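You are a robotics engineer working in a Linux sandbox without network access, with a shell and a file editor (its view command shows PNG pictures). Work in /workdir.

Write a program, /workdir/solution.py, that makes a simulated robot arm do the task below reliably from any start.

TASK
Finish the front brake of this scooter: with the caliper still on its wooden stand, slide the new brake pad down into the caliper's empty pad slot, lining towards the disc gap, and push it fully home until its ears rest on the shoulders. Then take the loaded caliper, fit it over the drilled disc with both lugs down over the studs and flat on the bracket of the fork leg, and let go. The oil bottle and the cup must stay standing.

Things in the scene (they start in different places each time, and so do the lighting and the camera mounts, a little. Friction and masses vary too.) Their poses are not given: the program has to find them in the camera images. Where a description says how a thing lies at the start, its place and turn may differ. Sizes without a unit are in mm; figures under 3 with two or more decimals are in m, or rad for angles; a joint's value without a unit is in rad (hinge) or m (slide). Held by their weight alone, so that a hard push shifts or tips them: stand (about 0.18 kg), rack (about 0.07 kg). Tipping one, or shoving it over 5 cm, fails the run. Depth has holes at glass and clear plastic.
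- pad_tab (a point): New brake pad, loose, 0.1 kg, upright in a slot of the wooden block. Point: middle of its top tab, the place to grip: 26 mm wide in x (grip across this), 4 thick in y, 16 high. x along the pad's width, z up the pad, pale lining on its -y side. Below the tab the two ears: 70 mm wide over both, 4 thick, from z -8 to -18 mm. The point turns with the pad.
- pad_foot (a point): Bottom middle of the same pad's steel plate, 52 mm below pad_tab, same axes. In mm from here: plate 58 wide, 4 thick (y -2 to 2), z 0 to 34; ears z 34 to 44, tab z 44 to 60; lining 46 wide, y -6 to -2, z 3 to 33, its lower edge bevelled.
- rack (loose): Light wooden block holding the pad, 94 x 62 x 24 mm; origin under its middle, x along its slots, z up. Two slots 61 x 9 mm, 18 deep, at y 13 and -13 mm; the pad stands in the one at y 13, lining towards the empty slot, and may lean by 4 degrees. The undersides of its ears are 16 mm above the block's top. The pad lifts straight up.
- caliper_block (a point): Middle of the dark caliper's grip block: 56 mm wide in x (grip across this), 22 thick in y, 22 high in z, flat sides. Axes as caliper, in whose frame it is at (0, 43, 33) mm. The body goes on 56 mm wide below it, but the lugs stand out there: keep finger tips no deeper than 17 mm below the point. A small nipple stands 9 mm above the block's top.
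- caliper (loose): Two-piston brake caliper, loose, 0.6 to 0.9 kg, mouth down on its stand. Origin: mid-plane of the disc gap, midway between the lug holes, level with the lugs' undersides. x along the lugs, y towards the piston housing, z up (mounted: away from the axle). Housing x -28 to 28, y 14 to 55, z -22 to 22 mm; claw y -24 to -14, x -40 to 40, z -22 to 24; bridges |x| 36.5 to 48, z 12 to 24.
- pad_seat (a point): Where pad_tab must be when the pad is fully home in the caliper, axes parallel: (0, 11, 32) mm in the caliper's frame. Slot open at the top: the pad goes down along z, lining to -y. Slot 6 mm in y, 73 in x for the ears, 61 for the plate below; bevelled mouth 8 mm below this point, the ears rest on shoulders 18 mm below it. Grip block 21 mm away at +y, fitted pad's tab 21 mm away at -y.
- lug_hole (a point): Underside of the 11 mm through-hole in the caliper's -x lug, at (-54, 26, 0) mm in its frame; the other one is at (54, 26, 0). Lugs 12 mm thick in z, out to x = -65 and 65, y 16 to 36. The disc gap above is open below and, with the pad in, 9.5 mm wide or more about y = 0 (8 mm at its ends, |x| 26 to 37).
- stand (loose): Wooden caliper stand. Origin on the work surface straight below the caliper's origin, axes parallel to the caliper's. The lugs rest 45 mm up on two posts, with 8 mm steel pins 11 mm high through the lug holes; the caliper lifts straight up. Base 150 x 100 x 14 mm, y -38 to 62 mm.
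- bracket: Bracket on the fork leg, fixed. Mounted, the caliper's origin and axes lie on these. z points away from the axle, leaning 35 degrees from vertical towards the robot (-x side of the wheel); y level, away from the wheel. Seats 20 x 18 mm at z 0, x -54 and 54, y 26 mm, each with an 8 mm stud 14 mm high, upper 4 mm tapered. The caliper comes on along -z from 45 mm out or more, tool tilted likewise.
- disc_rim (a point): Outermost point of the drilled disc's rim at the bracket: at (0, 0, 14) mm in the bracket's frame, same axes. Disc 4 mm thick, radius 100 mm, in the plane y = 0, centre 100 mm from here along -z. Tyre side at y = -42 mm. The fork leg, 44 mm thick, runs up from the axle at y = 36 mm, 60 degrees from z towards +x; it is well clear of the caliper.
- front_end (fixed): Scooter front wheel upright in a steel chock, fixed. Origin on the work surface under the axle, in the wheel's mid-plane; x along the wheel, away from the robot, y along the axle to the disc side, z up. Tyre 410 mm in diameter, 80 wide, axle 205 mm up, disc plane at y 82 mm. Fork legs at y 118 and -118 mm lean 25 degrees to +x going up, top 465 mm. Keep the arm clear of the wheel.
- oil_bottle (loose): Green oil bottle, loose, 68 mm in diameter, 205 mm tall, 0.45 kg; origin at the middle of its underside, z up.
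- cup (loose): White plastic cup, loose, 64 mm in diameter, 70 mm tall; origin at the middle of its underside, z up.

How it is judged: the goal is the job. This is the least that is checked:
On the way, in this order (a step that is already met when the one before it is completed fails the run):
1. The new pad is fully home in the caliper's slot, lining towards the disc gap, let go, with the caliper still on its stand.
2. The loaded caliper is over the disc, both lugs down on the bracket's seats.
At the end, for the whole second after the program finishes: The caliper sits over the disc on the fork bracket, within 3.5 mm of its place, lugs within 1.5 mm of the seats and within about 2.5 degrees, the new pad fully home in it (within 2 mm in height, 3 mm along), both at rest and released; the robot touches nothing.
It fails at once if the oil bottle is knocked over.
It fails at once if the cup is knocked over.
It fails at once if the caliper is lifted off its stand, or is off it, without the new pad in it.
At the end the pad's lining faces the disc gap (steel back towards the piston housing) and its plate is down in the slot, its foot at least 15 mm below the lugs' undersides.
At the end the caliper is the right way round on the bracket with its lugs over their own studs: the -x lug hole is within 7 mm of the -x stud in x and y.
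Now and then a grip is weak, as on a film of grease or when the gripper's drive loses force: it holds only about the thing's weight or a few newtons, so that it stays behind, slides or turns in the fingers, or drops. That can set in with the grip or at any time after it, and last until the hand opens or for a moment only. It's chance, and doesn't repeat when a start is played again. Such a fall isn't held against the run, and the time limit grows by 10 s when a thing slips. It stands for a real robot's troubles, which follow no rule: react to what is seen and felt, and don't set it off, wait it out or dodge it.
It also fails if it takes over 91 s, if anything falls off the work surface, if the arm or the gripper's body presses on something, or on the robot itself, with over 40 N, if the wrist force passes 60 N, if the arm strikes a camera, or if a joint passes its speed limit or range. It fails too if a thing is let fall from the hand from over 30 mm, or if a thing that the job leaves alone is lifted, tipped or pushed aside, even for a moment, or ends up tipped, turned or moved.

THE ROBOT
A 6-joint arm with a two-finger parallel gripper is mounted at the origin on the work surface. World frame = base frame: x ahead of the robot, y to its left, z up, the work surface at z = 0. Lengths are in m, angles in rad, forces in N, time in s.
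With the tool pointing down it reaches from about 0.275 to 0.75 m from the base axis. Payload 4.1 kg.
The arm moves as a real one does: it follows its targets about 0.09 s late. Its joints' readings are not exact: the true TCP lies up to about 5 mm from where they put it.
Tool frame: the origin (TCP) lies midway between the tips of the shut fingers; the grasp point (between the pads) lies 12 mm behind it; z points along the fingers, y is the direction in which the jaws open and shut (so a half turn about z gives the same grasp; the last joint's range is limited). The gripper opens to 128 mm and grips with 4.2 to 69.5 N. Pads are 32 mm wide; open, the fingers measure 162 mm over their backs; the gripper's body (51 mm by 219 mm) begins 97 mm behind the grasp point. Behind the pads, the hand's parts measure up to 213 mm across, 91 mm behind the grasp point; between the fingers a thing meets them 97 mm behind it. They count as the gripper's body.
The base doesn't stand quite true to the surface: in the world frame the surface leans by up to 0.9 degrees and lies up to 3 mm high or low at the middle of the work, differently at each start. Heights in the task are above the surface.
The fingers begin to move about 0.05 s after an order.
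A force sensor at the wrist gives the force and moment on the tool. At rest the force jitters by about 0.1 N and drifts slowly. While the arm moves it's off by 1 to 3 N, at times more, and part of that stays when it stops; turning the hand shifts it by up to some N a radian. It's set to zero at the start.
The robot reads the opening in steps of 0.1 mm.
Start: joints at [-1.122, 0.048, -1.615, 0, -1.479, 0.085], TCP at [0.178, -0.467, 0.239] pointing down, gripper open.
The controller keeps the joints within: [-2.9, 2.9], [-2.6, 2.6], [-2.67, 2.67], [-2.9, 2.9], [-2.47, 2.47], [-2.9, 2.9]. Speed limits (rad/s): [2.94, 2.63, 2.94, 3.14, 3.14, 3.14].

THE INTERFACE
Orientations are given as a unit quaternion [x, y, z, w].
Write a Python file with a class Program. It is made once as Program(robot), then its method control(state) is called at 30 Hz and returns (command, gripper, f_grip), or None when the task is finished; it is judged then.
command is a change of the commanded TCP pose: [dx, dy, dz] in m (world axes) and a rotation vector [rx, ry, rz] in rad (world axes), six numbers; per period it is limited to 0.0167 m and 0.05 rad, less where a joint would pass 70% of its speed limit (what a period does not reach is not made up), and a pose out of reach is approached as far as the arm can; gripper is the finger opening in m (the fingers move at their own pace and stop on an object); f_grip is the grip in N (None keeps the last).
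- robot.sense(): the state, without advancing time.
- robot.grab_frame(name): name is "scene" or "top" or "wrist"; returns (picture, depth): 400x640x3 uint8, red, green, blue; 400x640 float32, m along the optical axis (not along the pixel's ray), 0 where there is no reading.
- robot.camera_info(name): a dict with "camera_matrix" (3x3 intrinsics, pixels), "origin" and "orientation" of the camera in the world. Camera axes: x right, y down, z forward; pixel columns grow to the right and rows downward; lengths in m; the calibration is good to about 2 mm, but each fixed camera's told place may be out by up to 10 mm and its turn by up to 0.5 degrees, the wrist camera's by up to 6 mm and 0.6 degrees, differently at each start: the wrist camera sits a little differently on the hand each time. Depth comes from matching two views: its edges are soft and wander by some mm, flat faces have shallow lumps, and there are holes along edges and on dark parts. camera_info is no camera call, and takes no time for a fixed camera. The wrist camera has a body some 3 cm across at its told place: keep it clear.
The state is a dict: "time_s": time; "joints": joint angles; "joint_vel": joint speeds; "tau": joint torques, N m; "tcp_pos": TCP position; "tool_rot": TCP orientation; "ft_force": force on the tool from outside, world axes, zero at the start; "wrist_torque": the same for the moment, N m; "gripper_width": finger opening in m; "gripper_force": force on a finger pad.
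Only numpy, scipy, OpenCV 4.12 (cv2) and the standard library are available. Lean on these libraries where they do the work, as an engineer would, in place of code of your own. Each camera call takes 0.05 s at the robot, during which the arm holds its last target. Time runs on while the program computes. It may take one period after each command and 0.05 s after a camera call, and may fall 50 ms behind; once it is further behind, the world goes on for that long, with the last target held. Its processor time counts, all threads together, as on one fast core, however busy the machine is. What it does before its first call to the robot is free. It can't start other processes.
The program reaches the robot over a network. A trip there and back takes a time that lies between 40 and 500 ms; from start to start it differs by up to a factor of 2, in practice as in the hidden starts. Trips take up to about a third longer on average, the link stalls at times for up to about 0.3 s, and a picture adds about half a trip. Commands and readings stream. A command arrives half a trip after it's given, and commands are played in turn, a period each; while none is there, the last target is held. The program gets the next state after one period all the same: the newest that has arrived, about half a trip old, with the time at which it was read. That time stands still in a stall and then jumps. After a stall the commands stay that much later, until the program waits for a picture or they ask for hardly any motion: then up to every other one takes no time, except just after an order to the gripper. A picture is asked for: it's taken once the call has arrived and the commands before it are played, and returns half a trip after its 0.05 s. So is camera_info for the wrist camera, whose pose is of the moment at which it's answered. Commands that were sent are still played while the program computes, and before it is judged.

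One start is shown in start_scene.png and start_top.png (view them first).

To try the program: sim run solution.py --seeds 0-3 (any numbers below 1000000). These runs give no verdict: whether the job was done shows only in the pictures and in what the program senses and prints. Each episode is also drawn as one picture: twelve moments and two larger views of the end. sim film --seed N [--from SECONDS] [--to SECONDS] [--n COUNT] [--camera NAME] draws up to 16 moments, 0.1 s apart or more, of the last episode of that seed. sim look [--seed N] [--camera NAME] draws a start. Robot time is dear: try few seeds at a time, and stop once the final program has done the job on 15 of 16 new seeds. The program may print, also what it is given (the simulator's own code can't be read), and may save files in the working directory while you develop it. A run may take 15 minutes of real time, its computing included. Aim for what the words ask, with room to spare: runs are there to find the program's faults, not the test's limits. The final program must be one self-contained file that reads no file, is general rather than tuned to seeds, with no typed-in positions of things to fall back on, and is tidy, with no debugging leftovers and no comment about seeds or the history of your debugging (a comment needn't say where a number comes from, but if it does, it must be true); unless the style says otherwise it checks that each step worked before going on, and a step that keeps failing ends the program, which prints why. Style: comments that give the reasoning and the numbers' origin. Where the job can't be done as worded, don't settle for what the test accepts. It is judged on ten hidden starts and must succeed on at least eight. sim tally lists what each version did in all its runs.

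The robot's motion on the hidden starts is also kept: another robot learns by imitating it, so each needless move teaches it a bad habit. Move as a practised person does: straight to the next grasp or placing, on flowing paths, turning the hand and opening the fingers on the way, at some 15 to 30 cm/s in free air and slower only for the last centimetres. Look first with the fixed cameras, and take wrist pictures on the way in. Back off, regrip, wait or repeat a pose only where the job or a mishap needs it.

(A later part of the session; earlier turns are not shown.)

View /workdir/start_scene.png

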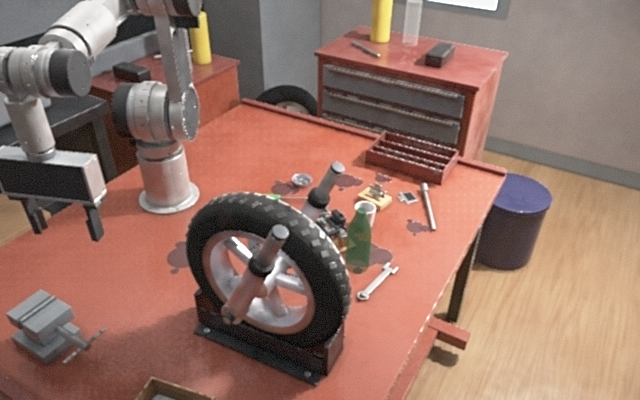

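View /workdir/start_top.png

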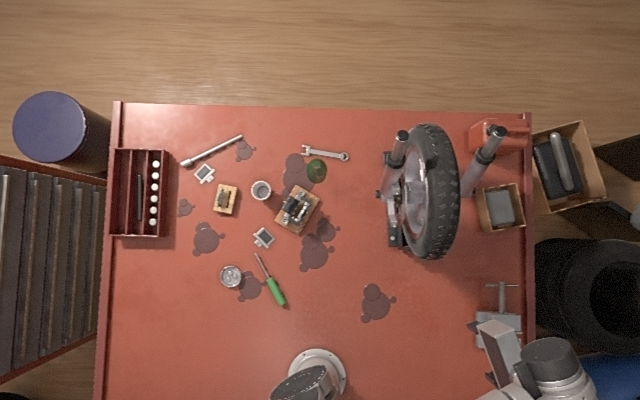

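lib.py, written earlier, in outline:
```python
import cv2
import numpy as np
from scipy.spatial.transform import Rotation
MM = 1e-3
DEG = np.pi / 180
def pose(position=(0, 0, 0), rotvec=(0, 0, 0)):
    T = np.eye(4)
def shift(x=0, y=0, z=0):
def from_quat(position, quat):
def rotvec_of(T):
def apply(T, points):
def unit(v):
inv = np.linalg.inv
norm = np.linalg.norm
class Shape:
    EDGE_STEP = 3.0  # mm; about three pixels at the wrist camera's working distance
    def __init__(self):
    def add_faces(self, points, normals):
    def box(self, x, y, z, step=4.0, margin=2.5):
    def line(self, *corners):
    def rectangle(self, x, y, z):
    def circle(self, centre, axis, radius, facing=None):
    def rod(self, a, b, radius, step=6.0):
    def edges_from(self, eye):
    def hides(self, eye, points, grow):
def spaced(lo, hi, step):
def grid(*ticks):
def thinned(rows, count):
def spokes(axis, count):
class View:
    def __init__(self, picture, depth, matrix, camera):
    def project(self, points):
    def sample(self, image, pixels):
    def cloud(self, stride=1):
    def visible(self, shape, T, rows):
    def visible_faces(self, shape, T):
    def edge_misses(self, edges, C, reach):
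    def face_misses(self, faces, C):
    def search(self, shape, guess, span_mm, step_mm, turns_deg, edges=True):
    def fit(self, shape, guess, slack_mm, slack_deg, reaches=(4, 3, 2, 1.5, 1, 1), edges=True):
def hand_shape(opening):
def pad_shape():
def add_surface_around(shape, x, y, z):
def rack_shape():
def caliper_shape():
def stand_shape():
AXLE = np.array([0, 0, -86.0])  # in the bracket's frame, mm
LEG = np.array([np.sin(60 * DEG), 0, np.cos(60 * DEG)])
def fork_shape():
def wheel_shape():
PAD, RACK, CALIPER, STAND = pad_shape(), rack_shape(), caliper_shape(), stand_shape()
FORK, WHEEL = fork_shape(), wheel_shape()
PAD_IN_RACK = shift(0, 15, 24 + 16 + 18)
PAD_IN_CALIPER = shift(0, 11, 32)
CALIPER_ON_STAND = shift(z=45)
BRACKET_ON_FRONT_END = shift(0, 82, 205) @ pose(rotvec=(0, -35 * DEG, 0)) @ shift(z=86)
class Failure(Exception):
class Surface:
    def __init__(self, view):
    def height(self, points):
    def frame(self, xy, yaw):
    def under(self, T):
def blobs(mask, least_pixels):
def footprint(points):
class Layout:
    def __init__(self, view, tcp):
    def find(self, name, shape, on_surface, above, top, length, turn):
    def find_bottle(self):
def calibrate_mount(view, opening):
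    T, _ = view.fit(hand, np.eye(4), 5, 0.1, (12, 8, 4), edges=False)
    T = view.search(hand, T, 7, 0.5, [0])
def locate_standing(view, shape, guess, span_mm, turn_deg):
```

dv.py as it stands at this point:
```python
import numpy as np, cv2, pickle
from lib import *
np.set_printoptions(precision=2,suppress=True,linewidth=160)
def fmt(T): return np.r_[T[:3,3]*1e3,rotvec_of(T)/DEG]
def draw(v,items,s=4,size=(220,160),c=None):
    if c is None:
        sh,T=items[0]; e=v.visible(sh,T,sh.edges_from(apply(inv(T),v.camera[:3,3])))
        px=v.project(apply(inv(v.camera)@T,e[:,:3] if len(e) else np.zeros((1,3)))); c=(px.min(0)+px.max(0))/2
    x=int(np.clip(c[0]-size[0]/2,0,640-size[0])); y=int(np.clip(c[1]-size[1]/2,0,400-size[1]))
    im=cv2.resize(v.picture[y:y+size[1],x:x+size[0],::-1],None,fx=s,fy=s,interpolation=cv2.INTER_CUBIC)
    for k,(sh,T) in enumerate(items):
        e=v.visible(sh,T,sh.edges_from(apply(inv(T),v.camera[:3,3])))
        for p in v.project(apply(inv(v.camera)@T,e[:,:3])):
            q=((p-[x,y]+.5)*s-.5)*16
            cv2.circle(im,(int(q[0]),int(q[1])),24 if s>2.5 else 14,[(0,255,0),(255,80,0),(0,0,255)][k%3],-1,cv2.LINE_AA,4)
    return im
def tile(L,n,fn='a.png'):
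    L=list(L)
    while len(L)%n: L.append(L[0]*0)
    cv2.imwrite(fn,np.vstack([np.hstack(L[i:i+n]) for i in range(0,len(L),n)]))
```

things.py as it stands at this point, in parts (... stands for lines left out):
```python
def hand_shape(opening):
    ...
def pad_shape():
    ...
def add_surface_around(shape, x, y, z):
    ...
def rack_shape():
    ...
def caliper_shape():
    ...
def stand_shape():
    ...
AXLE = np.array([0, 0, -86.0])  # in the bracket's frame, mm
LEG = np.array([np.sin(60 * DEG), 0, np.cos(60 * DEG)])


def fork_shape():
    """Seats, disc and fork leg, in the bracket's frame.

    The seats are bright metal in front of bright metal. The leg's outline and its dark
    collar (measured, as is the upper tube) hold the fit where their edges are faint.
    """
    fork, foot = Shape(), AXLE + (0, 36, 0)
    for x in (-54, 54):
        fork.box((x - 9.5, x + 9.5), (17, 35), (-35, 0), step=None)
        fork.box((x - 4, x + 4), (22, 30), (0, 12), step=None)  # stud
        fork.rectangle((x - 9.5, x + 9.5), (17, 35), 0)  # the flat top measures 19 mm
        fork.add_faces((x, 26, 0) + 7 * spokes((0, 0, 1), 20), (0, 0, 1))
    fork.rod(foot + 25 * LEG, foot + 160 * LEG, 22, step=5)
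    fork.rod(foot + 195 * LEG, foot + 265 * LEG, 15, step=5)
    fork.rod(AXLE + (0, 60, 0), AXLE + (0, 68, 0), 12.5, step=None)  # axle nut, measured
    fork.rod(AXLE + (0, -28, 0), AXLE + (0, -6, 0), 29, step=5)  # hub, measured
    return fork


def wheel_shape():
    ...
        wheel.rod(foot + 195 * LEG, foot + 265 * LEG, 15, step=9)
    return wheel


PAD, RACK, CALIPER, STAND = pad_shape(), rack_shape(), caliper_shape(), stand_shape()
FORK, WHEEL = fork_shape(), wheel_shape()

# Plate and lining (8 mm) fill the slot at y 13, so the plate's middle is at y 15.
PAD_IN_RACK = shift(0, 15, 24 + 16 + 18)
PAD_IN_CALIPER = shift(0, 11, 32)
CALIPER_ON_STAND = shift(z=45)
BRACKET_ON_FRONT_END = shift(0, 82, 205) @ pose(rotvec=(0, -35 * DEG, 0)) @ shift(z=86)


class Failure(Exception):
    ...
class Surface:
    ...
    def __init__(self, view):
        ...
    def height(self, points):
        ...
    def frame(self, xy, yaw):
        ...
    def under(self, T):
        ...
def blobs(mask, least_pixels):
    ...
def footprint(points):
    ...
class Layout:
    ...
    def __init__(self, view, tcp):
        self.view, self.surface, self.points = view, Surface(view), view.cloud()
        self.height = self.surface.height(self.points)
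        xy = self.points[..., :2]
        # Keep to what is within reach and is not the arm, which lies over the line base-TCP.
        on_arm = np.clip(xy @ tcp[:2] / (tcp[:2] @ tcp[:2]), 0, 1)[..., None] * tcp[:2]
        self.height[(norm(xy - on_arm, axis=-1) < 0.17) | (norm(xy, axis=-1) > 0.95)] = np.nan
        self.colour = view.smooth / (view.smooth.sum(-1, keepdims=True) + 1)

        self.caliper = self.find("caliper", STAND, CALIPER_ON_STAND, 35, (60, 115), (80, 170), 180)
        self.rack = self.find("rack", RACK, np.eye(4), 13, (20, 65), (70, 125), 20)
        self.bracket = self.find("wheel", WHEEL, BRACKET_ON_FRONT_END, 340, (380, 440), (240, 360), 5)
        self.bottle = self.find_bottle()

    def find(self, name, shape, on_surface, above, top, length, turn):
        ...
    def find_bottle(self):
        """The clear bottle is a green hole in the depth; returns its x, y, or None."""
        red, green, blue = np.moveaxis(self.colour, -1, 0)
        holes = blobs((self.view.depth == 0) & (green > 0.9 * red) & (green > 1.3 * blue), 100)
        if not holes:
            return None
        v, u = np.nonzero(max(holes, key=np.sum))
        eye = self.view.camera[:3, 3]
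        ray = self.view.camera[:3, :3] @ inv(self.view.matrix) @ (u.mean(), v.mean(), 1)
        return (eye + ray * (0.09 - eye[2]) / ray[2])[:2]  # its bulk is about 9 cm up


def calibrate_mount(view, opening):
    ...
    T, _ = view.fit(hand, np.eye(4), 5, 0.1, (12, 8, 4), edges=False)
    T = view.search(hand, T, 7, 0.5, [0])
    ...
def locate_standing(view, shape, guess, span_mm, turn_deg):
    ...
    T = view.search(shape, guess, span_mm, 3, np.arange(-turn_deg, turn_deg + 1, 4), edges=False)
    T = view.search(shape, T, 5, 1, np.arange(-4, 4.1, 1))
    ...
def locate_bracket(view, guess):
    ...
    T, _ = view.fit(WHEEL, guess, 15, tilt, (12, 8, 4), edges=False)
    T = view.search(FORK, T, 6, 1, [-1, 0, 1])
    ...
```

```bash
cd /workdir; python3 - <<'E'
s=open('things.py').read()
s=s.replace('''        self.colour = view.smooth / (view.smooth.sum(-1, keepdims=True) + 1)
''','')
s=s.replace('''        red, green, blue = np.moveaxis(self.colour, -1, 0)
        holes = blobs((self.view.depth == 0) & (green > 0.9 * red) & (green > 1.3 * blue), 100)
''','''        wide = cv2.morphologyEx((self.view.depth == 0).astype(np.uint8), cv2.MORPH_OPEN, np.ones((9, 9)))
        green = cv2.cvtColor(self.view.picture, cv2.COLOR_RGB2Lab)[..., 1] < 122  # 128 is neutral
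        holes = [hole for hole in blobs(wide, 150) if green[hole].mean() > 0.15]
''')
s=s.replace('''The leg's outline and its dark
    collar (measured, as is the upper tube) hold the fit where their edges are faint.''','''The outlines of leg, hub and
    axle nut hold the fit where the seats' edges are faint.''').replace("Seats, disc and fork leg","Seats and fork leg").replace("265 * LEG, 15, step=5)","265 * LEG, 15, step=5)  # upper tube, measured")
s=s.replace('''# Plate and lining (8 mm) fill the slot at y 13, so the plate's middle is at y 15.
PAD_IN_RACK = shift(0, 15, 24 + 16 + 18)''','''# Plate and lining (8 mm) nearly fill the slot at y 13, so the plate's middle is at y 14.5 or more.
PAD_IN_RACK = shift(0, 14.5, 24 + 16 + 18)''')
open('things.py','w').write(s)
E
cat > arm.py <<'E'


# --------------------------------------------------------------------- motion

PERIOD = 1 / 30
FAST, NEAR = 0.28, 0.09  # m/s in free air, and for the last centimetres to a grip
ACCELERATION = 0.7  # m/s^2: 7 % of a carried thing's weight
LEVER = 0.22  # m of path that a radian of turn counts for: 1.3 rad/s at full speed
WRIST_TURN = 2.8  # rad; the last joint stops at 2.9
TOOL_DOWN = pose(rotvec=(np.pi, 0, 0))


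def to_coordinates(T):
    """A tool pose as position, tilt from straight down and yaw, for interpolation.

    The last joint's angle is about the base's bearing minus the yaw, so the yaw is counted
    from the bearing: any turn then goes the way round that the joint allows.
    """
    axis = np.cross((0, 0, -1), T[:3, 2])
    tilt = unit(axis) * np.arctan2(norm(axis), -T[2, 2])
    level = pose(rotvec=-tilt) @ T
    bearing = np.arctan2(T[1, 3], T[0, 3])
    turn = (np.arctan2(level[1, 0], level[0, 0]) - bearing + np.pi) % (2 * np.pi) - np.pi
    return np.r_[T[:3, 3], LEVER * tilt[:2], LEVER * (bearing + np.clip(turn, -WRIST_TURN, WRIST_TURN))]


def from_coordinates(q):
    return pose(q[:3], (*q[3:5] / LEVER, 0)) @ pose(rotvec=(0, 0, q[5] / LEVER)) @ TOOL_DOWN


def plan_path(start, legs, end_speed):
    """Coordinates for each period along legs of (coordinates, speed, corner radius).

    Corners are rounded with Bezier curves and the speed changes at ACCELERATION, so
    the hand flows through the waypoints instead of stopping at them.
    """
    corners = [start] + [leg[0] for leg in legs]
    points, limits = [start], [0.0]
    u = np.linspace(0, 1, 41)[1:, None]
    for k, (corner, speed, radius) in enumerate(legs):
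        before, after = corners[k] - corner, corners[min(k + 2, len(legs))] - corner
        radius = min(radius, norm(points[-1] - corner), 0.6 * norm(after))
        enter, leave = corner + radius * unit(before), corner + radius * unit(after)
        points += list(points[-1] + u * (enter - points[-1]))
        points += list((1 - u) ** 2 * enter + 2 * u * (1 - u) * corner + u**2 * leave)
        limits += [speed] * len(u) + list(np.linspace(speed, legs[min(k + 1, len(legs) - 1)][1], len(u)))
    points, speeds = np.array(points), np.array(limits)
    distinct = np.r_[True, norm(np.diff(points, axis=0), axis=1) > 1e-8]
    points, speeds = points[distinct], speeds[distinct]
    if len(points) < 3:
        return points
    lengths = norm(np.diff(points, axis=0), axis=1)
    bend = 2 * norm(np.diff(unit(np.diff(points, axis=0)), axis=0), axis=1) / (lengths[1:] + lengths[:-1])
    speeds[1:-1] = np.minimum(speeds[1:-1], np.sqrt(ACCELERATION / (bend + 1e-9)))
    speeds[-1] = end_speed
    for k in range(len(lengths)):
        speeds[k + 1] = min(speeds[k + 1], np.sqrt(speeds[k] ** 2 + 2 * ACCELERATION * lengths[k]))
    for k in reversed(range(len(lengths))):
        speeds[k] = min(speeds[k], np.sqrt(speeds[k + 1] ** 2 + 2 * ACCELERATION * lengths[k]))
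    times = np.r_[0, np.cumsum(2 * lengths / (speeds[1:] + speeds[:-1]))]
    ticks = np.linspace(0, times[-1], int(np.ceil(times[-1] / PERIOD)) + 1)[1:]
    return np.column_stack([np.interp(ticks, times, column) for column in points.T])


class Arm:
    """Moves, grips and wrist pictures, as generators that yield one command a period."""

    def __init__(self, robot, state):
        self.robot, self.state = robot, state
        self.history = deque([state], maxlen=30)
        self.command = self.tool  # the sum of all commands sent
        self.sag = np.zeros(6)  # command minus reading at rest, in path coordinates
        self.opening, self.grip = state["gripper_width"], None
        info = robot.camera_info("wrist")
        self.matrix = info["camera_matrix"]
        told = inv(self.tool) @ from_quat(info["origin"], info["orientation"])
        self.mount = calibrate_mount(View(*robot.grab_frame("wrist"), self.matrix, told), self.opening)

    def update(self, state):
        if state["time_s"] > self.state["time_s"]:
            self.history.append(state)
        self.state = state

    @property
    def tool(self):
        """The tool's pose as last read."""
        return from_quat(self.state["tcp_pos"], self.state["tool_rot"])

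    @property
    def target(self):
        """Where the tool will come to rest once the commands sent are played."""
        return from_coordinates(to_coordinates(self.command) - self.sag)

    def recent(self, key, count):
        return np.array([state[key] for state in list(self.history)[-count:]])

    def force(self, count=3):
        return self.recent("ft_force", count).mean(0)

    def step(self, q=None):
        """The command that takes the tool to coordinates q, or holds it where it is."""
        goal = self.command if q is None else from_coordinates(q + self.sag)
        change = np.r_[goal[:3, 3] - self.command[:3, 3], rotvec_of(goal @ inv(self.command))]
        self.command = goal
        return change, self.opening, self.grip

    def hold(self, seconds):
        for _ in range(round(seconds / PERIOD)):
            yield self.step()

    def move(self, *legs, end_speed=0.0, watch=None):
        """Follow legs of (tool pose, speed, corner radius); `watch` is called each period."""
        legs = [(to_coordinates(T), speed, radius) for T, speed, radius in legs]
        for q in plan_path(to_coordinates(self.target), legs, end_speed):
            if watch:
                watch()
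            yield self.step(q)

    def look(self):
        """A wrist picture, taken once the arm (0.09 s late) has caught up."""
        yield from self.hold(0.17)
        picture, depth = self.robot.grab_frame("wrist")
        self.update(self.robot.sense())
        self.sag = to_coordinates(self.command) - to_coordinates(self.tool)
        view = View(picture, depth, self.matrix, self.tool @ self.mount)
        view.blockers.append((hand_shape(self.state["gripper_width"]), self.tool))
        return view

    def close(self, grip):
        """Shut the fingers until they stand still under load; returns the opening in mm."""
        self.opening, self.grip = 0.0, grip
        for _ in range(90):
            yield self.step()
            widths = self.recent("gripper_width", 3)
            if np.ptp(widths) < 0.15 * MM and (self.state["gripper_force"] > 2 or widths[-1] < 2 * MM):
                break
        return self.state["gripper_width"] / MM

    def open(self, opening, free):
        """Open to `opening`, but wait only until the fingers are `free` apart (both mm)."""
        self.opening = opening * MM
        for _ in range(90):
            if self.state["gripper_width"] > free * MM:
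                return
            yield self.step()
        raise Failure("the fingers don't open")

    def press(self, goal, free_force, limit, speed, lead):
        axis = unit(goal[:3, 3] - self.target[:3, 3])
        left = norm(goal[:3, 3] - self.target[:3, 3])
        q = to_coordinates(goal)
        for _ in range(400):
            read = (goal[:3, 3] - self.state["tcp_pos"]) @ axis
            if -(self.force(2) - free_force) @ axis > limit or read < -3 * MM:
                break
            left = min(left, max(left - speed * PERIOD, read - lead(read / MM) * MM))
            yield self.step(q - np.r_[left * axis, 0, 0, 0])
        return read / MM
E
cat > job.py <<'E'


GRIP_AXES = pose(rotvec=(0, 0, -np.pi / 2)) @ TOOL_DOWN
PAD_GRIP = shift(z=-5) @ GRIP_AXES
CALIPER_GRIP = shift(0, 43, 33 - 14) @ GRIP_AXES
def fmt(T): return np.r_[T[:3,3]*1e3,rotvec_of(T)/DEG].round(2).tolist()

class Program:
    def __init__(self, robot):
        self.robot, self.arm, self.steps = robot, None, None

    def control(self, state):
        try:
            if self.steps is None:
                self.steps = self.job(state)
            else:
                self.arm.update(state)
            return next(self.steps, None)
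        except Failure as reason:
            print(f"Giving up: {reason}.")
            return None

    def say(self,*a): print(round(self.arm.state['time_s'],2),*a)

    def job(self, state):
        info = self.robot.camera_info("top")
        top = View(*self.robot.grab_frame("top"), info["camera_matrix"], from_quat(info["origin"], info["orientation"]))
        lay = Layout(top, state["tcp_pos"])
        arm = self.arm = Arm(self.robot, self.robot.sense())
        look = lay.rack @ PAD_IN_RACK @ shift(0, 15, 60) @ GRIP_AXES
        via = from_coordinates((to_coordinates(arm.tool) * 2 + to_coordinates(look)) / 3)
        via[:2, 3] = (lay.bracket @ inv(BRACKET_ON_FRONT_END) @ shift(-335, 40))[:2, 3]
        arm.opening = 0.044
        yield from arm.move((via, FAST, .15), (look, FAST, 0))
        v = yield from arm.look()
        rack, a = locate_standing(v, RACK, Surface(v).under(lay.rack), 24, 12)
        pad, b = v.fit(PAD, rack @ PAD_IN_RACK, np.array([1.5,3,.3]), np.array([2,.3,1.5]), (2,1.5,1,1))
        self.say('rack', fmt(rack), a, fmt(inv(rack) @ pad), b)
        off = pose(np.r_[(rack - lay.rack)[:2, 3], 0])
        yield from arm.move((pad @ shift(z=25) @ PAD_GRIP, FAST, .015), (pad @ PAD_GRIP, NEAR, 0))
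        w = yield from arm.close(30)
        self.say('width', w)
        cal = off @ lay.caliper
        yield from arm.move((pad @ shift(z=25) @ PAD_GRIP, NEAR, 0), (pad @ shift(z=100) @ PAD_GRIP, FAST, .05), (cal @ PAD_IN_CALIPER @ shift(0, 15, 85) @ PAD_GRIP, FAST, 0))
        v = yield from arm.look()
        free = arm.force(1)
        pad, b = v.fit(PAD, arm.tool @ inv(PAD_GRIP), np.array([1,1,2]), 1, (2,1.5,1,1))
        v.blockers.append((PAD, pad))
        cal, a = locate_standing(v, CALIPER, Surface(v).under(cal) @ CALIPER_ON_STAND, 15, 8)
        self.say('cal', fmt(cal), a, 'inhand', fmt(PAD_GRIP @ inv(arm.tool) @ pad), b)
        off = pose(np.r_[(cal - lay.caliper)[:3, 3]])
        seat = cal @ PAD_IN_CALIPER
        yield from arm.move((seat @ shift(z=62) @ PAD_GRIP, FAST, .01), (seat @ shift(z=48) @ PAD_GRIP, NEAR, 0), end_speed=.02)
        left = yield from arm.press(seat @ PAD_GRIP, free, 14, .02, lambda r: 3)
        self.say('left', left)
        yield from arm.hold(.5)
        yield from arm.open(76, 30)
        yield from arm.move((cal @ shift(0, 11, 50) @ GRIP_AXES, NEAR, .015), (cal @ shift(0, 43, 58) @ GRIP_AXES, FAST, 0))
        v = yield from arm.look()
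        c2, a = locate_standing(v, CALIPER, Surface(v).under(cal) @ CALIPER_ON_STAND, 6, 0)
        v.blockers.append((CALIPER, c2))
        pad, b = v.fit(PAD, c2 @ PAD_IN_CALIPER, np.array([1,1,3]), 1, (2,1.5,1,1))
        self.say('cal moved', fmt(inv(cal) @ c2), a, 'pad', fmt(inv(c2) @ pad), b)
        cal = c2
        yield from arm.move((cal @ CALIPER_GRIP, NEAR, 0))
        w = yield from arm.close(65)
        self.say('width', w)
        br = off @ lay.bracket
        look = br @ shift(0, 80, 55) @ CALIPER_GRIP
        up = cal @ shift(z=35) @ CALIPER_GRIP
        via = from_coordinates(.75 * to_coordinates(up) + .25 * to_coordinates(look)); via[2, 3] = look[2, 3] - .04
        yield from arm.move((up, NEAR, .015), (via, FAST, .1), (look, FAST, 0))
        v = yield from arm.look()
        free = arm.force(1)
        held, b = v.fit(CALIPER, arm.tool @ inv(CALIPER_GRIP), 2, 2)
        v.blockers.append((CALIPER, held))
        b2, a = locate_bracket(v, br)
        self.say('bracket', fmt(inv(br) @ b2), a, 'inhand', fmt(CALIPER_GRIP @ inv(arm.tool) @ held), b, (arm.sag*1e3).round(2))
        br = b2; grip = inv(held) @ arm.tool
        yield from arm.move((br @ shift(z=55) @ grip, FAST, .012), (br @ shift(z=40) @ grip, NEAR, 0), end_speed=.02)
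        left = yield from arm.press(br @ grip, free, 14, .02, lambda r: 3 if r > 3 else 1.5)
        self.say('left', left)
        yield from arm.hold(.5)
        yield from arm.open(76, 66)
        yield from arm.move((br @ shift(0, 0, 30) @ grip, NEAR, .01), (br @ shift(0, 15, 70) @ grip, FAST, 0))
        v = yield from arm.look()
        c, b = v.fit(CALIPER, br, 2, 2)
        self.say('final', fmt(inv(br) @ c), b)
E
cat > devtail.py <<'E'


import pickle as _pk
_LOG=dict(states=[],fits=[],views=[])
_fit=View.fit
def _logfit(self,shape,guess,*a,**k):
    T,ag=_fit(self,shape,guess,*a,**k)
    name=[n for n,x in globals().items() if x is shape]
    if k.get('edges',True) or self.camera[2,3]>1: _LOG['fits'].append((self._id,name[0] if name else 'hand',T,ag))
    return T,ag
View.fit=_logfit
_vi=View.__init__
def _vinit(self,*a):
    _vi(self,*a); self._id=len(_LOG['views']); _LOG['views'].append((a,_LOG['states'][-1][0] if _LOG['states'] else None))
View.__init__=_vinit
_P=Program
class Program(_P):
    def control(self,state):
        try: out=_P.control(self,state)
        except Exception:
            import traceback; print(traceback.format_exc()); out=None
        if self.arm: _LOG['states'].append((state,self.arm.target,self.arm.opening))
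        if out is None or len(_LOG['states'])%60==0:
            fn='d/r%05d.pkl'%(int(self.robot.camera_info('top')['origin'][0]*1e8)%100000)
            if len(_LOG['states'])<=60: print('LOG',fn)
            with open(fn,'wb' if len(_LOG['states'])<=60 else 'ab') as f:
                n=getattr(self,'_n',{k:0 for k in _LOG}); _pk.dump({k:_LOG[k][n[k]:] for k in _LOG},f); self._n={k:len(_LOG[k]) for k in _LOG}
        return out
E
sed -i '1i from collections import deque\n' geo.py
cat > go.sh <<'E'
cd /workdir; cat geo.py things.py arm.py job.py > solution.py; cp solution.py lib.py; cat solution.py devtail.py $2 > dev.py
sim run dev.py --seeds $1 > last.txt 2>&1
python3 - <<'P'
import re,os
for l in open('last.txt'):
    m=re.match(r'seed (\d+):',l)
    if m: s=m[1]
    m=re.search(r'LOG (\S+)',l)
    if m and os.path.exists(m[1]): os.replace(m[1],f'd/run{s}.pkl')
P
grep -v LOG last.txt; cat last.txt >> all.txt
E
cat >> dv.py <<'E'
import lib
def load(s):
    L=dict(states=[],fits=[],views=[]); f=open(f'd/run{s}.pkl','rb')
    while True:
        try: x=pickle.load(f)
        except EOFError: return L
        for k in L: L[k]+=x[k]
def trace(s,a,b,n=3):
    for st,T,o in load(s)['states'][::n]:
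        if a<=st['time_s']<=b:
            R=Rotation.from_quat(st['tool_rot']).as_matrix()@GRIP_AXES[:3,:3].T
            print('%.2f'%st['time_s'],(st['tcp_pos']*1e3).round(1),'lead',((T[:3,3]-st['tcp_pos'])@R*1e3).round(1),'F',(st['ft_force']@R).round(1),'M',st['wrist_torque']@R,'w %.1f g %.1f'%(st['gripper_width']*1e3,st['gripper_force']))
def show(s,fn='a.png',sc=3,size=(320,190),ids=None):
    L=load(s); O=[]
    for i,(a,st) in enumerate(L['views']):
        if i<2 or (ids and i not in ids): continue
        v=View(*a); 
        if a[3][2,3]<1: v.blockers=[(hand_shape(st['gripper_width']),from_quat(st['tcp_pos'],st['tool_rot']))]
        it={n:(getattr(lib,n),T) for j,n,T,ag in sorted(L['fits'],key=lambda f:f[3]) if j==i and n!='hand'}
        O.append(draw(v,list(it.values()),sc,size,(290,205)))
    tile(O,2,fn)
E
time sh go.sh 0; python3 -c "
from dv import *
show(0); trace(0,5,60,4)"
```

View /workdir/a.png

```text
seed 0: stopped at 21.44 s: the force at the wrist passed 60 N (21.44 s, 0.42 s of it while the program computed)
  peaks (forces smoothed over 0.04 s; joint_speed as a share of its limit): {'wrist_N': 80.32, 'joint_speed': 0.27}
  printed:
    5.93 rack [432.74, 376.67, 5.83, 0.5, -0.44, 23.0] 0.7866666666666666 [0.1, 13.77, 57.94, 1.29, 0.01, -0.23] 0.6774193548387096
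    7.3 width 25.2
    9.75 cal [509.4, 147.13, 48.37, 0.37, -0.38, 28.17] 0.7974683544303798 inhand [0.07, 0.79, 0.96, -0.13, -0.02, -0.01] 0.9090909090909091
    18.44 left -2.0314512012049804
    20.78 cal moved [-10.0, -1.41, -0.47, -0.01, 0.07, 0.64] 0.5493562231759657 pad [-0.07, 10.92, 31.8, 0.08, -0.03, -0.12] 0.53125
seed 0 drawn, picture: /workdir/pics/film_8_0.png
1 run
5.12 [405.8 310.4 138.8] lead [ 48.6  79.6 -12.1] F [-0.7  0.2 -0.4] M [-0.01  0.01  0.  ] w 44.0 g 0.0
5.22 [410.8 337.6 135.8] lead [37.8 61.5 -9.7] F [ 0.4 -1.1  0.1] M [-0.02 -0.01  0.01] w 44.0 g 0.0
5.39 [419.  381.1 130.2] lead [15.1 23.6 -3.9] F [ 0.3  1.4 -0.6] M [ 0.08 -0.06 -0.02] w 44.0 g 0.0
6.09 [424.8 407.7 128.1] lead [-0.5 -2.2 -4.8] F [ 0.1  0.1 -0.2] M [-0.01  0.    0.01] w 44.0 g 0.0
6.22 [425.  407.8 127.5] lead [ -2.3  -9.2 -20. ] F [-0.1 -0.  -0.2] M [0.   0.01 0.  ] w 44.0 g 0.0
6.36 [425.  407.9 127.2] lead [ -4.4 -17.9 -43.1] F [ 0.1  0.1 -0.1] M [ 0.01 -0.02 -0.01] w 44.0 g 0.0
6.48 [425.8 407.9 125.9] lead [ -5.6 -19.1 -58. ] F [-0.3  0.5  1.1] M [ 0.04 -0.02 -0.01] w 44.0 g 0.0
6.62 [427.  403.1 113. ] lead [ -5.3 -14.2 -53.5] F [-0.   0.8  1.2] M [ 0.03 -0.04  0.  ] w 44.0 g 0.0
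6.75 [426.5 392.4  91.8] lead [ -0.9  -4.2 -32.9] F [-0.2 -0.6 -0.4] M [-0.07  0.01  0.01] w 44.0 g 0.0
6.89 [426.  385.8  71.7] lead [  2.2   2.2 -12.9] F [-0.4 -0.8  0.4] M [-0.08  0.03 -0.01] w 44.0 g 0.0
7.02 [427.2 387.6  60.4] lead [ 0.4  1.3 -1.5] F [ 0.   0.1 -0.3] M [-0.03 -0.02  0.  ] w 44.0 g 0.0
7.16 [427.4 388.8  55.9] lead [-0.2  0.3  2.9] F [0.7 0.5 4.7] M [ 0.   -0.11 -0.  ] w 35.4 g 2.2
7.30 [427.8 389.6  57.8] lead [-0.9 -0.3  1.6] F [-0.1 -0.2 -1.1] M [-0.07  0.02 -0.01] w 25.2 g 30.0
7.41 [427.9 389.8  58.6] lead [-1.1 -0.4  9.2] F [-0.2 -0.  -0.8] M [-0.07  0.    0.01] w 25.2 g 30.0
7.55 [427.7 389.5  58.4] lead [-0.8 -0.3 21.2] F [ 0.1  0.  -0.9] M [-0.05  0.01  0.01] w 25.2 g 30.0
7.69 [427.6 389.5  58.3] lead [-0.7 -0.2 35.5] F [ 0.4  0.1 -1. ] M [-0.05  0.01 -0.01] w 25.2 g 30.0
7.83 [426.3 388.2  60.3] lead [ 0.8 -0.3 58.8] F [-0.   0.2 -2.3] M [-0.04  0.03 -0.  ] w 25.2 g 30.0
7.95 [426.3 388.3  71.1] lead [ 0.1 -8.9 71.3] F [-0.3  0.3 -1.1] M [-0.04  0.03  0.01] w 25.2 g 30.0
8.09 [427.5 389.5  87. ] lead [ -2.4 -26.7  69.1] F [ 0.3  0.6 -1. ] M [-0.01 -0.04  0.  ] w 25.2 g 30.0
8.18 [426.7 388.3  97.1] lead [ -3.2 -54.7  64.4] F [-0.3  0.7 -1.9] M [-0.03  0.   -0.  ] w 25.2 g 30.0
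8.32 [427.  385.5 123.4] lead [ -4.9 -89.1  39.7] F [-0.5  0.4 -1. ] M [0.02 0.03 0.02] w 25.2 g 30.0
8.48 [434.2 373.9 151.5] lead [  -9.8 -112.9   13.3] F [-0.1  1.   0.6] M [ 0.05 -0.01  0.01] w 25.2 g 30.0
8.62 [441.2 351.4 159.1] lead [ -10.7 -126.1    6.3] F [-0.3  0.3 -0.7] M [ 0.08  0.01 -0.  ] w 25.2 g 30.0
8.77 [452.8 313.9 159.2] lead [  -9.8 -119.7    6.1] F [ 1.  -0.1 -1.3] M [-0.    0.01 -0.  ] w 25.2 g 30.0
8.90 [464.5 278.  159.4] lead [  -8.4 -102.9    5.5] F [-0.4 -0.5 -1.3] M [-0.03  0.01 -0.01] w 25.2 g 30.0
9.03 [476.9 243.5 160.5] lead [ -6.8 -74.5   3.7] F [-0.3 -0.4  0.6] M [-0.02 -0.   -0.01] w 25.2 g 30.0
9.16 [487.9 212.  161.2] lead [ -4.  -42.5   2.4] F [ 0.2 -0.6 -0.7] M [-0.09  0.   -0.  ] w 25.2 g 30.0
9.78 [502.4 172.5 161.7] lead [-0.3 -0.8 -1.2] F [-0.2  0.1 -1. ] M [ 0.01 -0.    0.  ] w 25.2 g 30.0
9.93 [502.4 172.4 161.7] lead [ -2.6  -6.7 -10.6] F [ 0. -0. -1.] M [-0.   -0.01  0.  ] w 25.2 g 30.0
10.03 [502.5 172.4 161.8] lead [ -5.7 -14.7 -25.8] F [-0.1  0.1 -1. ] M [-0.    0.01  0.01] w 25.2 g 30.0
10.19 [502.9 172.1 161.5] lead [ -6.3 -15.  -36.9] F [-0.1  0.9 -0.2] M [ 0.05  0.02 -0.01] w 25.2 g 30.0
10.30 [504.9 168.8 156.6] lead [ -6.8 -11.  -33. ] F [0.4 0.5 0.5] M [ 0.05 -0.06  0.  ] w 25.2 g 30.0
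10.45 [503.6 157.2 138.7] lead [ -0.3  -1.1 -15.3] F [-0.4  0.1 -1.3] M [-0.06  0.05  0.  ] w 25.2 g 30.0
10.58 [501.5 153.4 124.6] lead [ 3.4  1.3 -1.9] F [-0.7  0.3 -1.5] M [ 0.04  0.05 -0.  ] w 25.2 g 30.0
10.72 [503.1 154.6 121.4] lead [ 1.4  1.1 -1.3] F [-0.2 -0.  -1.2] M [-0.01  0.01 -0.01] w 25.2 g 30.0
10.86 [504.7 155.7 123.4] lead [-0.5  0.9 -4.1] F [-0.1  0.1 -0.7] M [ 0.   -0.    0.01] w 25.2 g 30.0
10.98 [505.1 156.  124.2] lead [-1.   0.8 -4.9] F [-0.1  0.1 -0.8] M [0.01 0.02 0.  ] w 25.2 g 30.0
11.12 [505.3 156.1 122.4] lead [-1.2  0.8 -3.1] F [-0.3  0.1 -0.8] M [-0.01  0.01 -0.01] w 25.2 g 30.0
11.24 [504.1 155.7 119.6] lead [ 0.1  0.7 -3. ] F [-0.2  0.3 -1.3] M [-0.01  0.03  0.01] w 25.2 g 30.0
11.40 [503.8 155.6 118.9] lead [ 0.4  0.6 -3. ] F [-0.2  0.2 -0.8] M [0.01 0.01 0.01] w 25.2 g 30.0
11.47 [503.8 155.6 118.9] lead [ 0.4  0.6 -3. ] F [-0.2  0.2 -1. ] M [-0.    0.    0.01] w 25.2 g 30.0
11.65 [505.1 156.  118.2] lead [-0.9  0.8 -3. ] F [ 0.2  0.2 -0.4] M [ 0.   -0.01  0.  ] w 25.2 g 30.0
11.79 [504.2 155.7 115.9] lead [ 0.   0.7 -3. ] F [-0.1  0.1 -1.3] M [ 0.    0.02 -0.  ] w 25.2 g 30.0
11.92 [504.  155.6 115.6] lead [ 0.2  0.7 -3. ] F [ 0.1  0.  -1. ] M [ 0.01 -0.   -0.  ] w 25.2 g 30.0
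12.03 [504.2 155.7 115.6] lead [ 0.   0.7 -3. ] F [-0.1 -0.1 -1.1] M [0.01 0.01 0.01] w 25.2 g 30.0
12.18 [504.9 156.  114.5] lead [-0.7  0.8 -3. ] F [ 0.2  0.1 -0.8] M [ 0.01 -0.01  0.01] w 25.2 g 30.0
12.30 [504.1 155.6 112.6] lead [ 0.2  0.7 -3. ] F [-0.2  0.4 -1.2] M [ 0.01  0.02 -0.01] w 25.2 g 30.0
12.45 [503.9 155.6 112.2] lead [ 0.3  0.7 -3. ] F [-0.1  0.3 -0.7] M [0.01 0.   0.01] w 25.2 g 30.0
12.59 [504.5 155.9 112.2] lead [-0.3  0.7 -3. ] F [-0.   0.5 -0.7] M [ 0.    0.01 -0.  ] w 25.2 g 30.0
12.69 [504.8 156.  111.1] lead [-0.7  0.7 -3. ] F [-0.1  0.1 -0.8] M [ 0.01 -0.   -0.01] w 25.2 g 30.0
12.84 [504.  155.7 109. ] lead [ 0.2  0.6 -3. ] F [-0.1  0.2 -0.9] M [-0.    0.01 -0.  ] w 25.2 g 30.0
12.99 [504.  155.7 108.9] lead [ 0.2  0.6 -3. ] F [-0.  -0.  -0.6] M [-0. -0. -0.] w 25.2 g 30.0
13.12 [504.5 155.9 108.9] lead [-0.3  0.7 -3. ] F [-0.1  0.1 -0.5] M [-0.    0.01  0.01] w 25.2 g 30.0
13.27 [504.8 156.  107.2] lead [-0.6  0.7 -2.6] F [-0.1  0.4 -1. ] M [ 0.01  0.   -0.01] w 25.2 g 30.0
13.39 [503.8 155.7 105.5] lead [ 0.4  0.6 -3. ] F [-0.1  0.1 -1. ] M [-0.    0.03  0.  ] w 25.2 g 30.0
13.53 [503.9 155.7 105.4] lead [ 0.4  0.6 -3. ] F [-0.2  0.2 -0.7] M [0.   0.01 0.  ] w 25.2 g 30.0
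13.63 [504.3 155.9 105.4] lead [-0.1  0.6 -3. ] F [-0.3  0.2 -0.8] M [-0.    0.02  0.  ] w 25.2 g 30.0
13.78 [504.9 156.1 104.2] lead [-0.7  0.7 -3. ] F [ 0.1  0.2 -0.6] M [-0.   -0.01  0.  ] w 25.2 g 30.0
13.93 [503.9 155.7 102.1] lead [ 0.3  0.6 -3. ] F [-0.3  0.3 -0.9] M [ 0.01  0.02 -0.  ] w 25.2 g 30.0
14.03 [504.  155.7 102. ] lead [ 0.3  0.6 -3. ] F [-0.1  0.3 -0.8] M [0.   0.01 0.01] w 25.2 g 30.0
14.19 [504.6 156.  101.9] lead [-0.4  0.7 -3. ] F [-0.2  0.1 -0.6] M [0.01 0.01 0.01] w 25.2 g 30.0
14.32 [504.7 156.  100. ] lead [-0.5  0.7 -3. ] F [ 0.1  0.2 -1. ] M [-0.    0.01  0.  ] w 25.2 g 30.0
14.46 [503.9 155.7  98.6] lead [ 0.4  0.6 -3. ] F [-0.1 -0.  -1. ] M [-0.    0.02 -0.01] w 25.2 g 30.0
14.60 [504.  155.8  98.6] lead [ 0.3  0.6 -3. ] F [-0.   0.2 -0.7] M [0.01 0.01 0.  ] w 25.2 g 30.0
14.72 [504.8 156.1  98.4] lead [-0.5  0.7 -3. ] F [-0.2  0.  -0.6] M [ 0.01 -0.01 -0.  ] w 25.2 g 30.0
14.87 [504.6 156.   96.3] lead [-0.3  0.7 -2.6] F [-0.2  0.1 -1.2] M [-0.02  0.01 -0.  ] w 25.2 g 30.0
14.96 [504.  155.7  95.3] lead [ 0.3  0.6 -3. ] F [-0.2  0.3 -1. ] M [-0.    0.02 -0.  ] w 25.2 g 30.0
15.12 [504.1 155.8  95.2] lead [ 0.2  0.6 -3. ] F [-0.2  0.3 -0.8] M [ 0.    0.02 -0.01] w 25.2 g 30.0
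15.25 [504.8 156.2  94.9] lead [-0.6  0.7 -3. ] F [ 0.1  0.2 -0.5] M [-0.    0.    0.01] w 25.2 g 30.0
15.39 [504.4 156.   92.7] lead [-0.1  0.6 -2.8] F [-0.2 -0.1 -0.9] M [-0.    0.    0.01] w 25.2 g 30.0
15.52 [504.  155.8  91.8] lead [ 0.3  0.6 -3. ] F [-0.3  0.1 -0.9] M [ 0. -0. -0.] w 25.2 g 30.0
15.66 [504.2 156.   91.8] lead [ 0.1  0.5 -3. ] F [ 0.   0.  -1.1] M [0.02 0.02 0.01] w 25.2 g 30.0
15.77 [504.8 156.2  91.5] lead [-0.6  0.6 -3. ] F [ 0.1  0.1 -0.5] M [ 0.   -0.01 -0.  ] w 25.2 g 30.0
15.90 [504.4 156.1  89.2] lead [-0.1  0.6 -3. ] F [ 0.1  0.2 -1.1] M [-0.01  0.01 -0.  ] w 25.2 g 30.0
16.06 [503.9 155.9  88.4] lead [ 0.4  0.5 -3. ] F [ 0.1  0.1 -0.8] M [-0.   -0.01 -0.  ] w 25.2 g 30.0
16.19 [504.1 155.9  88.4] lead [ 0.2  0.5 -3. ] F [ 0.2  0.2 -0.9] M [0.01 0.01 0.  ] w 25.2 g 30.0
16.32 [505.  156.3  87.9] lead [-0.7  0.7 -3. ] F [-0.   0.3 -0.6] M [-0.01 -0.01  0.  ] w 25.2 g 30.0
16.40 [504.8 156.2  86.5] lead [-0.6  0.7 -3. ] F [-0.4  0.1 -0.9] M [-0.01  0.01 -0.  ] w 25.2 g 30.0
16.57 [504.  155.9  85. ] lead [ 0.3  0.6 -3. ] F [ 0.2  0.2 -0.9] M [-0.   -0.   -0.01] w 25.2 g 30.0
16.70 [504.1 155.9  85. ] lead [ 0.3  0.6 -3. ] F [-0.   0.2 -0.9] M [ 0. -0. -0.] w 25.2 g 30.0
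16.86 [505.  156.3  84.5] lead [-0.7  0.7 -3. ] F [ 0.1 -0.  -0.5] M [-0.   -0.01  0.  ] w 25.2 g 30.0
16.98 [504.5 156.1  82.5] lead [-0.2  0.6 -3. ] F [-0.3  0.1 -1. ] M [-0.    0.01 -0.  ] w 25.2 g 30.0
17.11 [504.  155.9  81.6] lead [ 0.4  0.6 -3. ] F [ 0.   0.2 -0.5] M [ 0.01 -0.01 -0.  ] w 25.2 g 30.0
17.25 [504.3 156.   81.6] lead [ 0.   0.6 -3. ] F [-0.4  0.3 -0.7] M [ 0.    0.02 -0.  ] w 25.2 g 30.0
17.39 [504.9 156.3  80.4] lead [-0.6  0.7 -3. ] F [ 0.1 -0.1 -0.7] M [-0.01  0.   -0.01] w 25.2 g 30.0
17.52 [504.1 155.9  78.4] lead [ 0.3  0.6 -3. ] F [-0.2  0.3 -1.4] M [ 0.    0.02 -0.  ] w 25.2 g 30.0
17.66 [504.1 155.9  78.2] lead [ 0.3  0.6 -3. ] F [-0.2  0.2 -1.1] M [-0.01  0.02 -0.  ] w 25.2 g 30.0
17.80 [504.7 156.2  78.1] lead [-0.4  0.6 -3. ] F [ 0.1  0.3 -0.6] M [-0.01 -0.01 -0.01] w 25.2 g 30.0
17.93 [504.8 156.3  76.4] lead [-0.5  0.6 -3. ] F [ 0.1  0.3 -0.6] M [ 0.01  0.   -0.  ] w 25.2 g 30.0
18.02 [504.3 156.1  75.2] lead [ 0.1  0.6 -3. ] F [-0.2  0.4 -1.1] M [-0.01  0.01  0.  ] w 25.2 g 30.0
18.17 [504.1 156.   74.8] lead [ 0.3  0.5 -3. ] F [ 0.1  0.3 -0.8] M [ 0.01 -0.01  0.01] w 25.2 g 30.0
18.32 [504.9 156.3  74.4] lead [-0.6  0.6 -3. ] F [ 0.1 -0.  -0.6] M [-0.01 -0.02 -0.  ] w 25.2 g 30.0
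18.44 [504.9 156.3  73.4] lead [-0.6  0.7 -2.9] F [-1.7  1.2 20.1] M [0.37 0.55 0.  ] w 25.2 g 38.1
18.57 [505.  156.3  73.3] lead [-0.6  0.7 -2.8] F [-3.1  1.4 23.2] M [0.45 0.89 0.01] w 25.2 g 38.8
18.71 [505.  156.4  73.3] lead [-0.7  0.7 -2.8] F [-4.5  1.7 24. ] M [0.5  1.25 0.02] w 25.3 g 38.8
18.83 [505.  156.4  73.2] lead [-0.7  0.7 -2.7] F [-7.1  2.6 34.6] M [0.74 1.86 0.02] w 25.3 g 41.8
19.00 [505.  156.4  73.2] lead [-0.7  0.7 -2.7] F [-7.5  2.4 35.3] M [0.76 1.91 0.03] w 25.3 g 42.0
19.12 [505.  156.4  73.2] lead [-0.7  0.7 -2.7] F [-7.3  2.4 35.3] M [0.77 1.92 0.04] w 25.3 g 42.0
19.23 [505.  156.4  73.2] lead [-0.7  0.7 -2.7] F [-7.2  2.6 35.4] M [0.75 1.91 0.02] w 25.3 g 42.0
19.34 [506.1 156.8  73.2] lead [-1.9  0.8 -2.7] F [ 5.9  2.7 23.4] M [ 0.78 -0.89 -0.09] w 28.6 g 12.2
19.52 [508.4 157.6  73.5] lead [-4.2  1.1  2.7] F [ 6.9 -0.2 25.5] M [ 0.13 -0.38 -0.02] w 63.8 g 12.9
19.66 [508.2 157.5  73.5] lead [-3.9  1.5 14.6] F [ 6.6  0.2 26.1] M [ 0.13 -0.25 -0.02] w 75.2 g 13.2
19.78 [508.2 157.5  73.5] lead [-3.9  8.8 25.7] F [ 6.9  0.1 25.8] M [ 0.12 -0.29 -0.02] w 75.9 g 13.0
19.93 [506.2 156.8  74.1] lead [-1.8 24.3 30.2] F [ 1.8 -0.1  1.4] M [-0.03 -0.3   0.01] w 76.0 g 0.8
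20.05 [502.3 155.3  80.4] lead [ 2.  32.  25.9] F [-0.7 -0.2 -1.4] M [-0.01  0.03  0.  ] w 76.0 g 0.0
20.18 [502.8 159.   95.5] lead [-0.3 29.3 11. ] F [-0.2 -0.9  0.6] M [-0.08  0.02 -0.01] w 76.0 g 0.0
20.80 [488.7 183.8 105.9] lead [-0.4  0.  -1.4] F [-0.   0.1  0.1] M [-0.    0.01 -0.01] w 76.0 g 0.0
20.95 [489.  183.8 106.2] lead [ -3.1  -0.1 -11.3] F [-0.   0.3  0.1] M [ 0.01  0.   -0.  ] w 76.0 g 0.0

real	0m30.111s
user	0m0.075s
sys	0m0.013s
```

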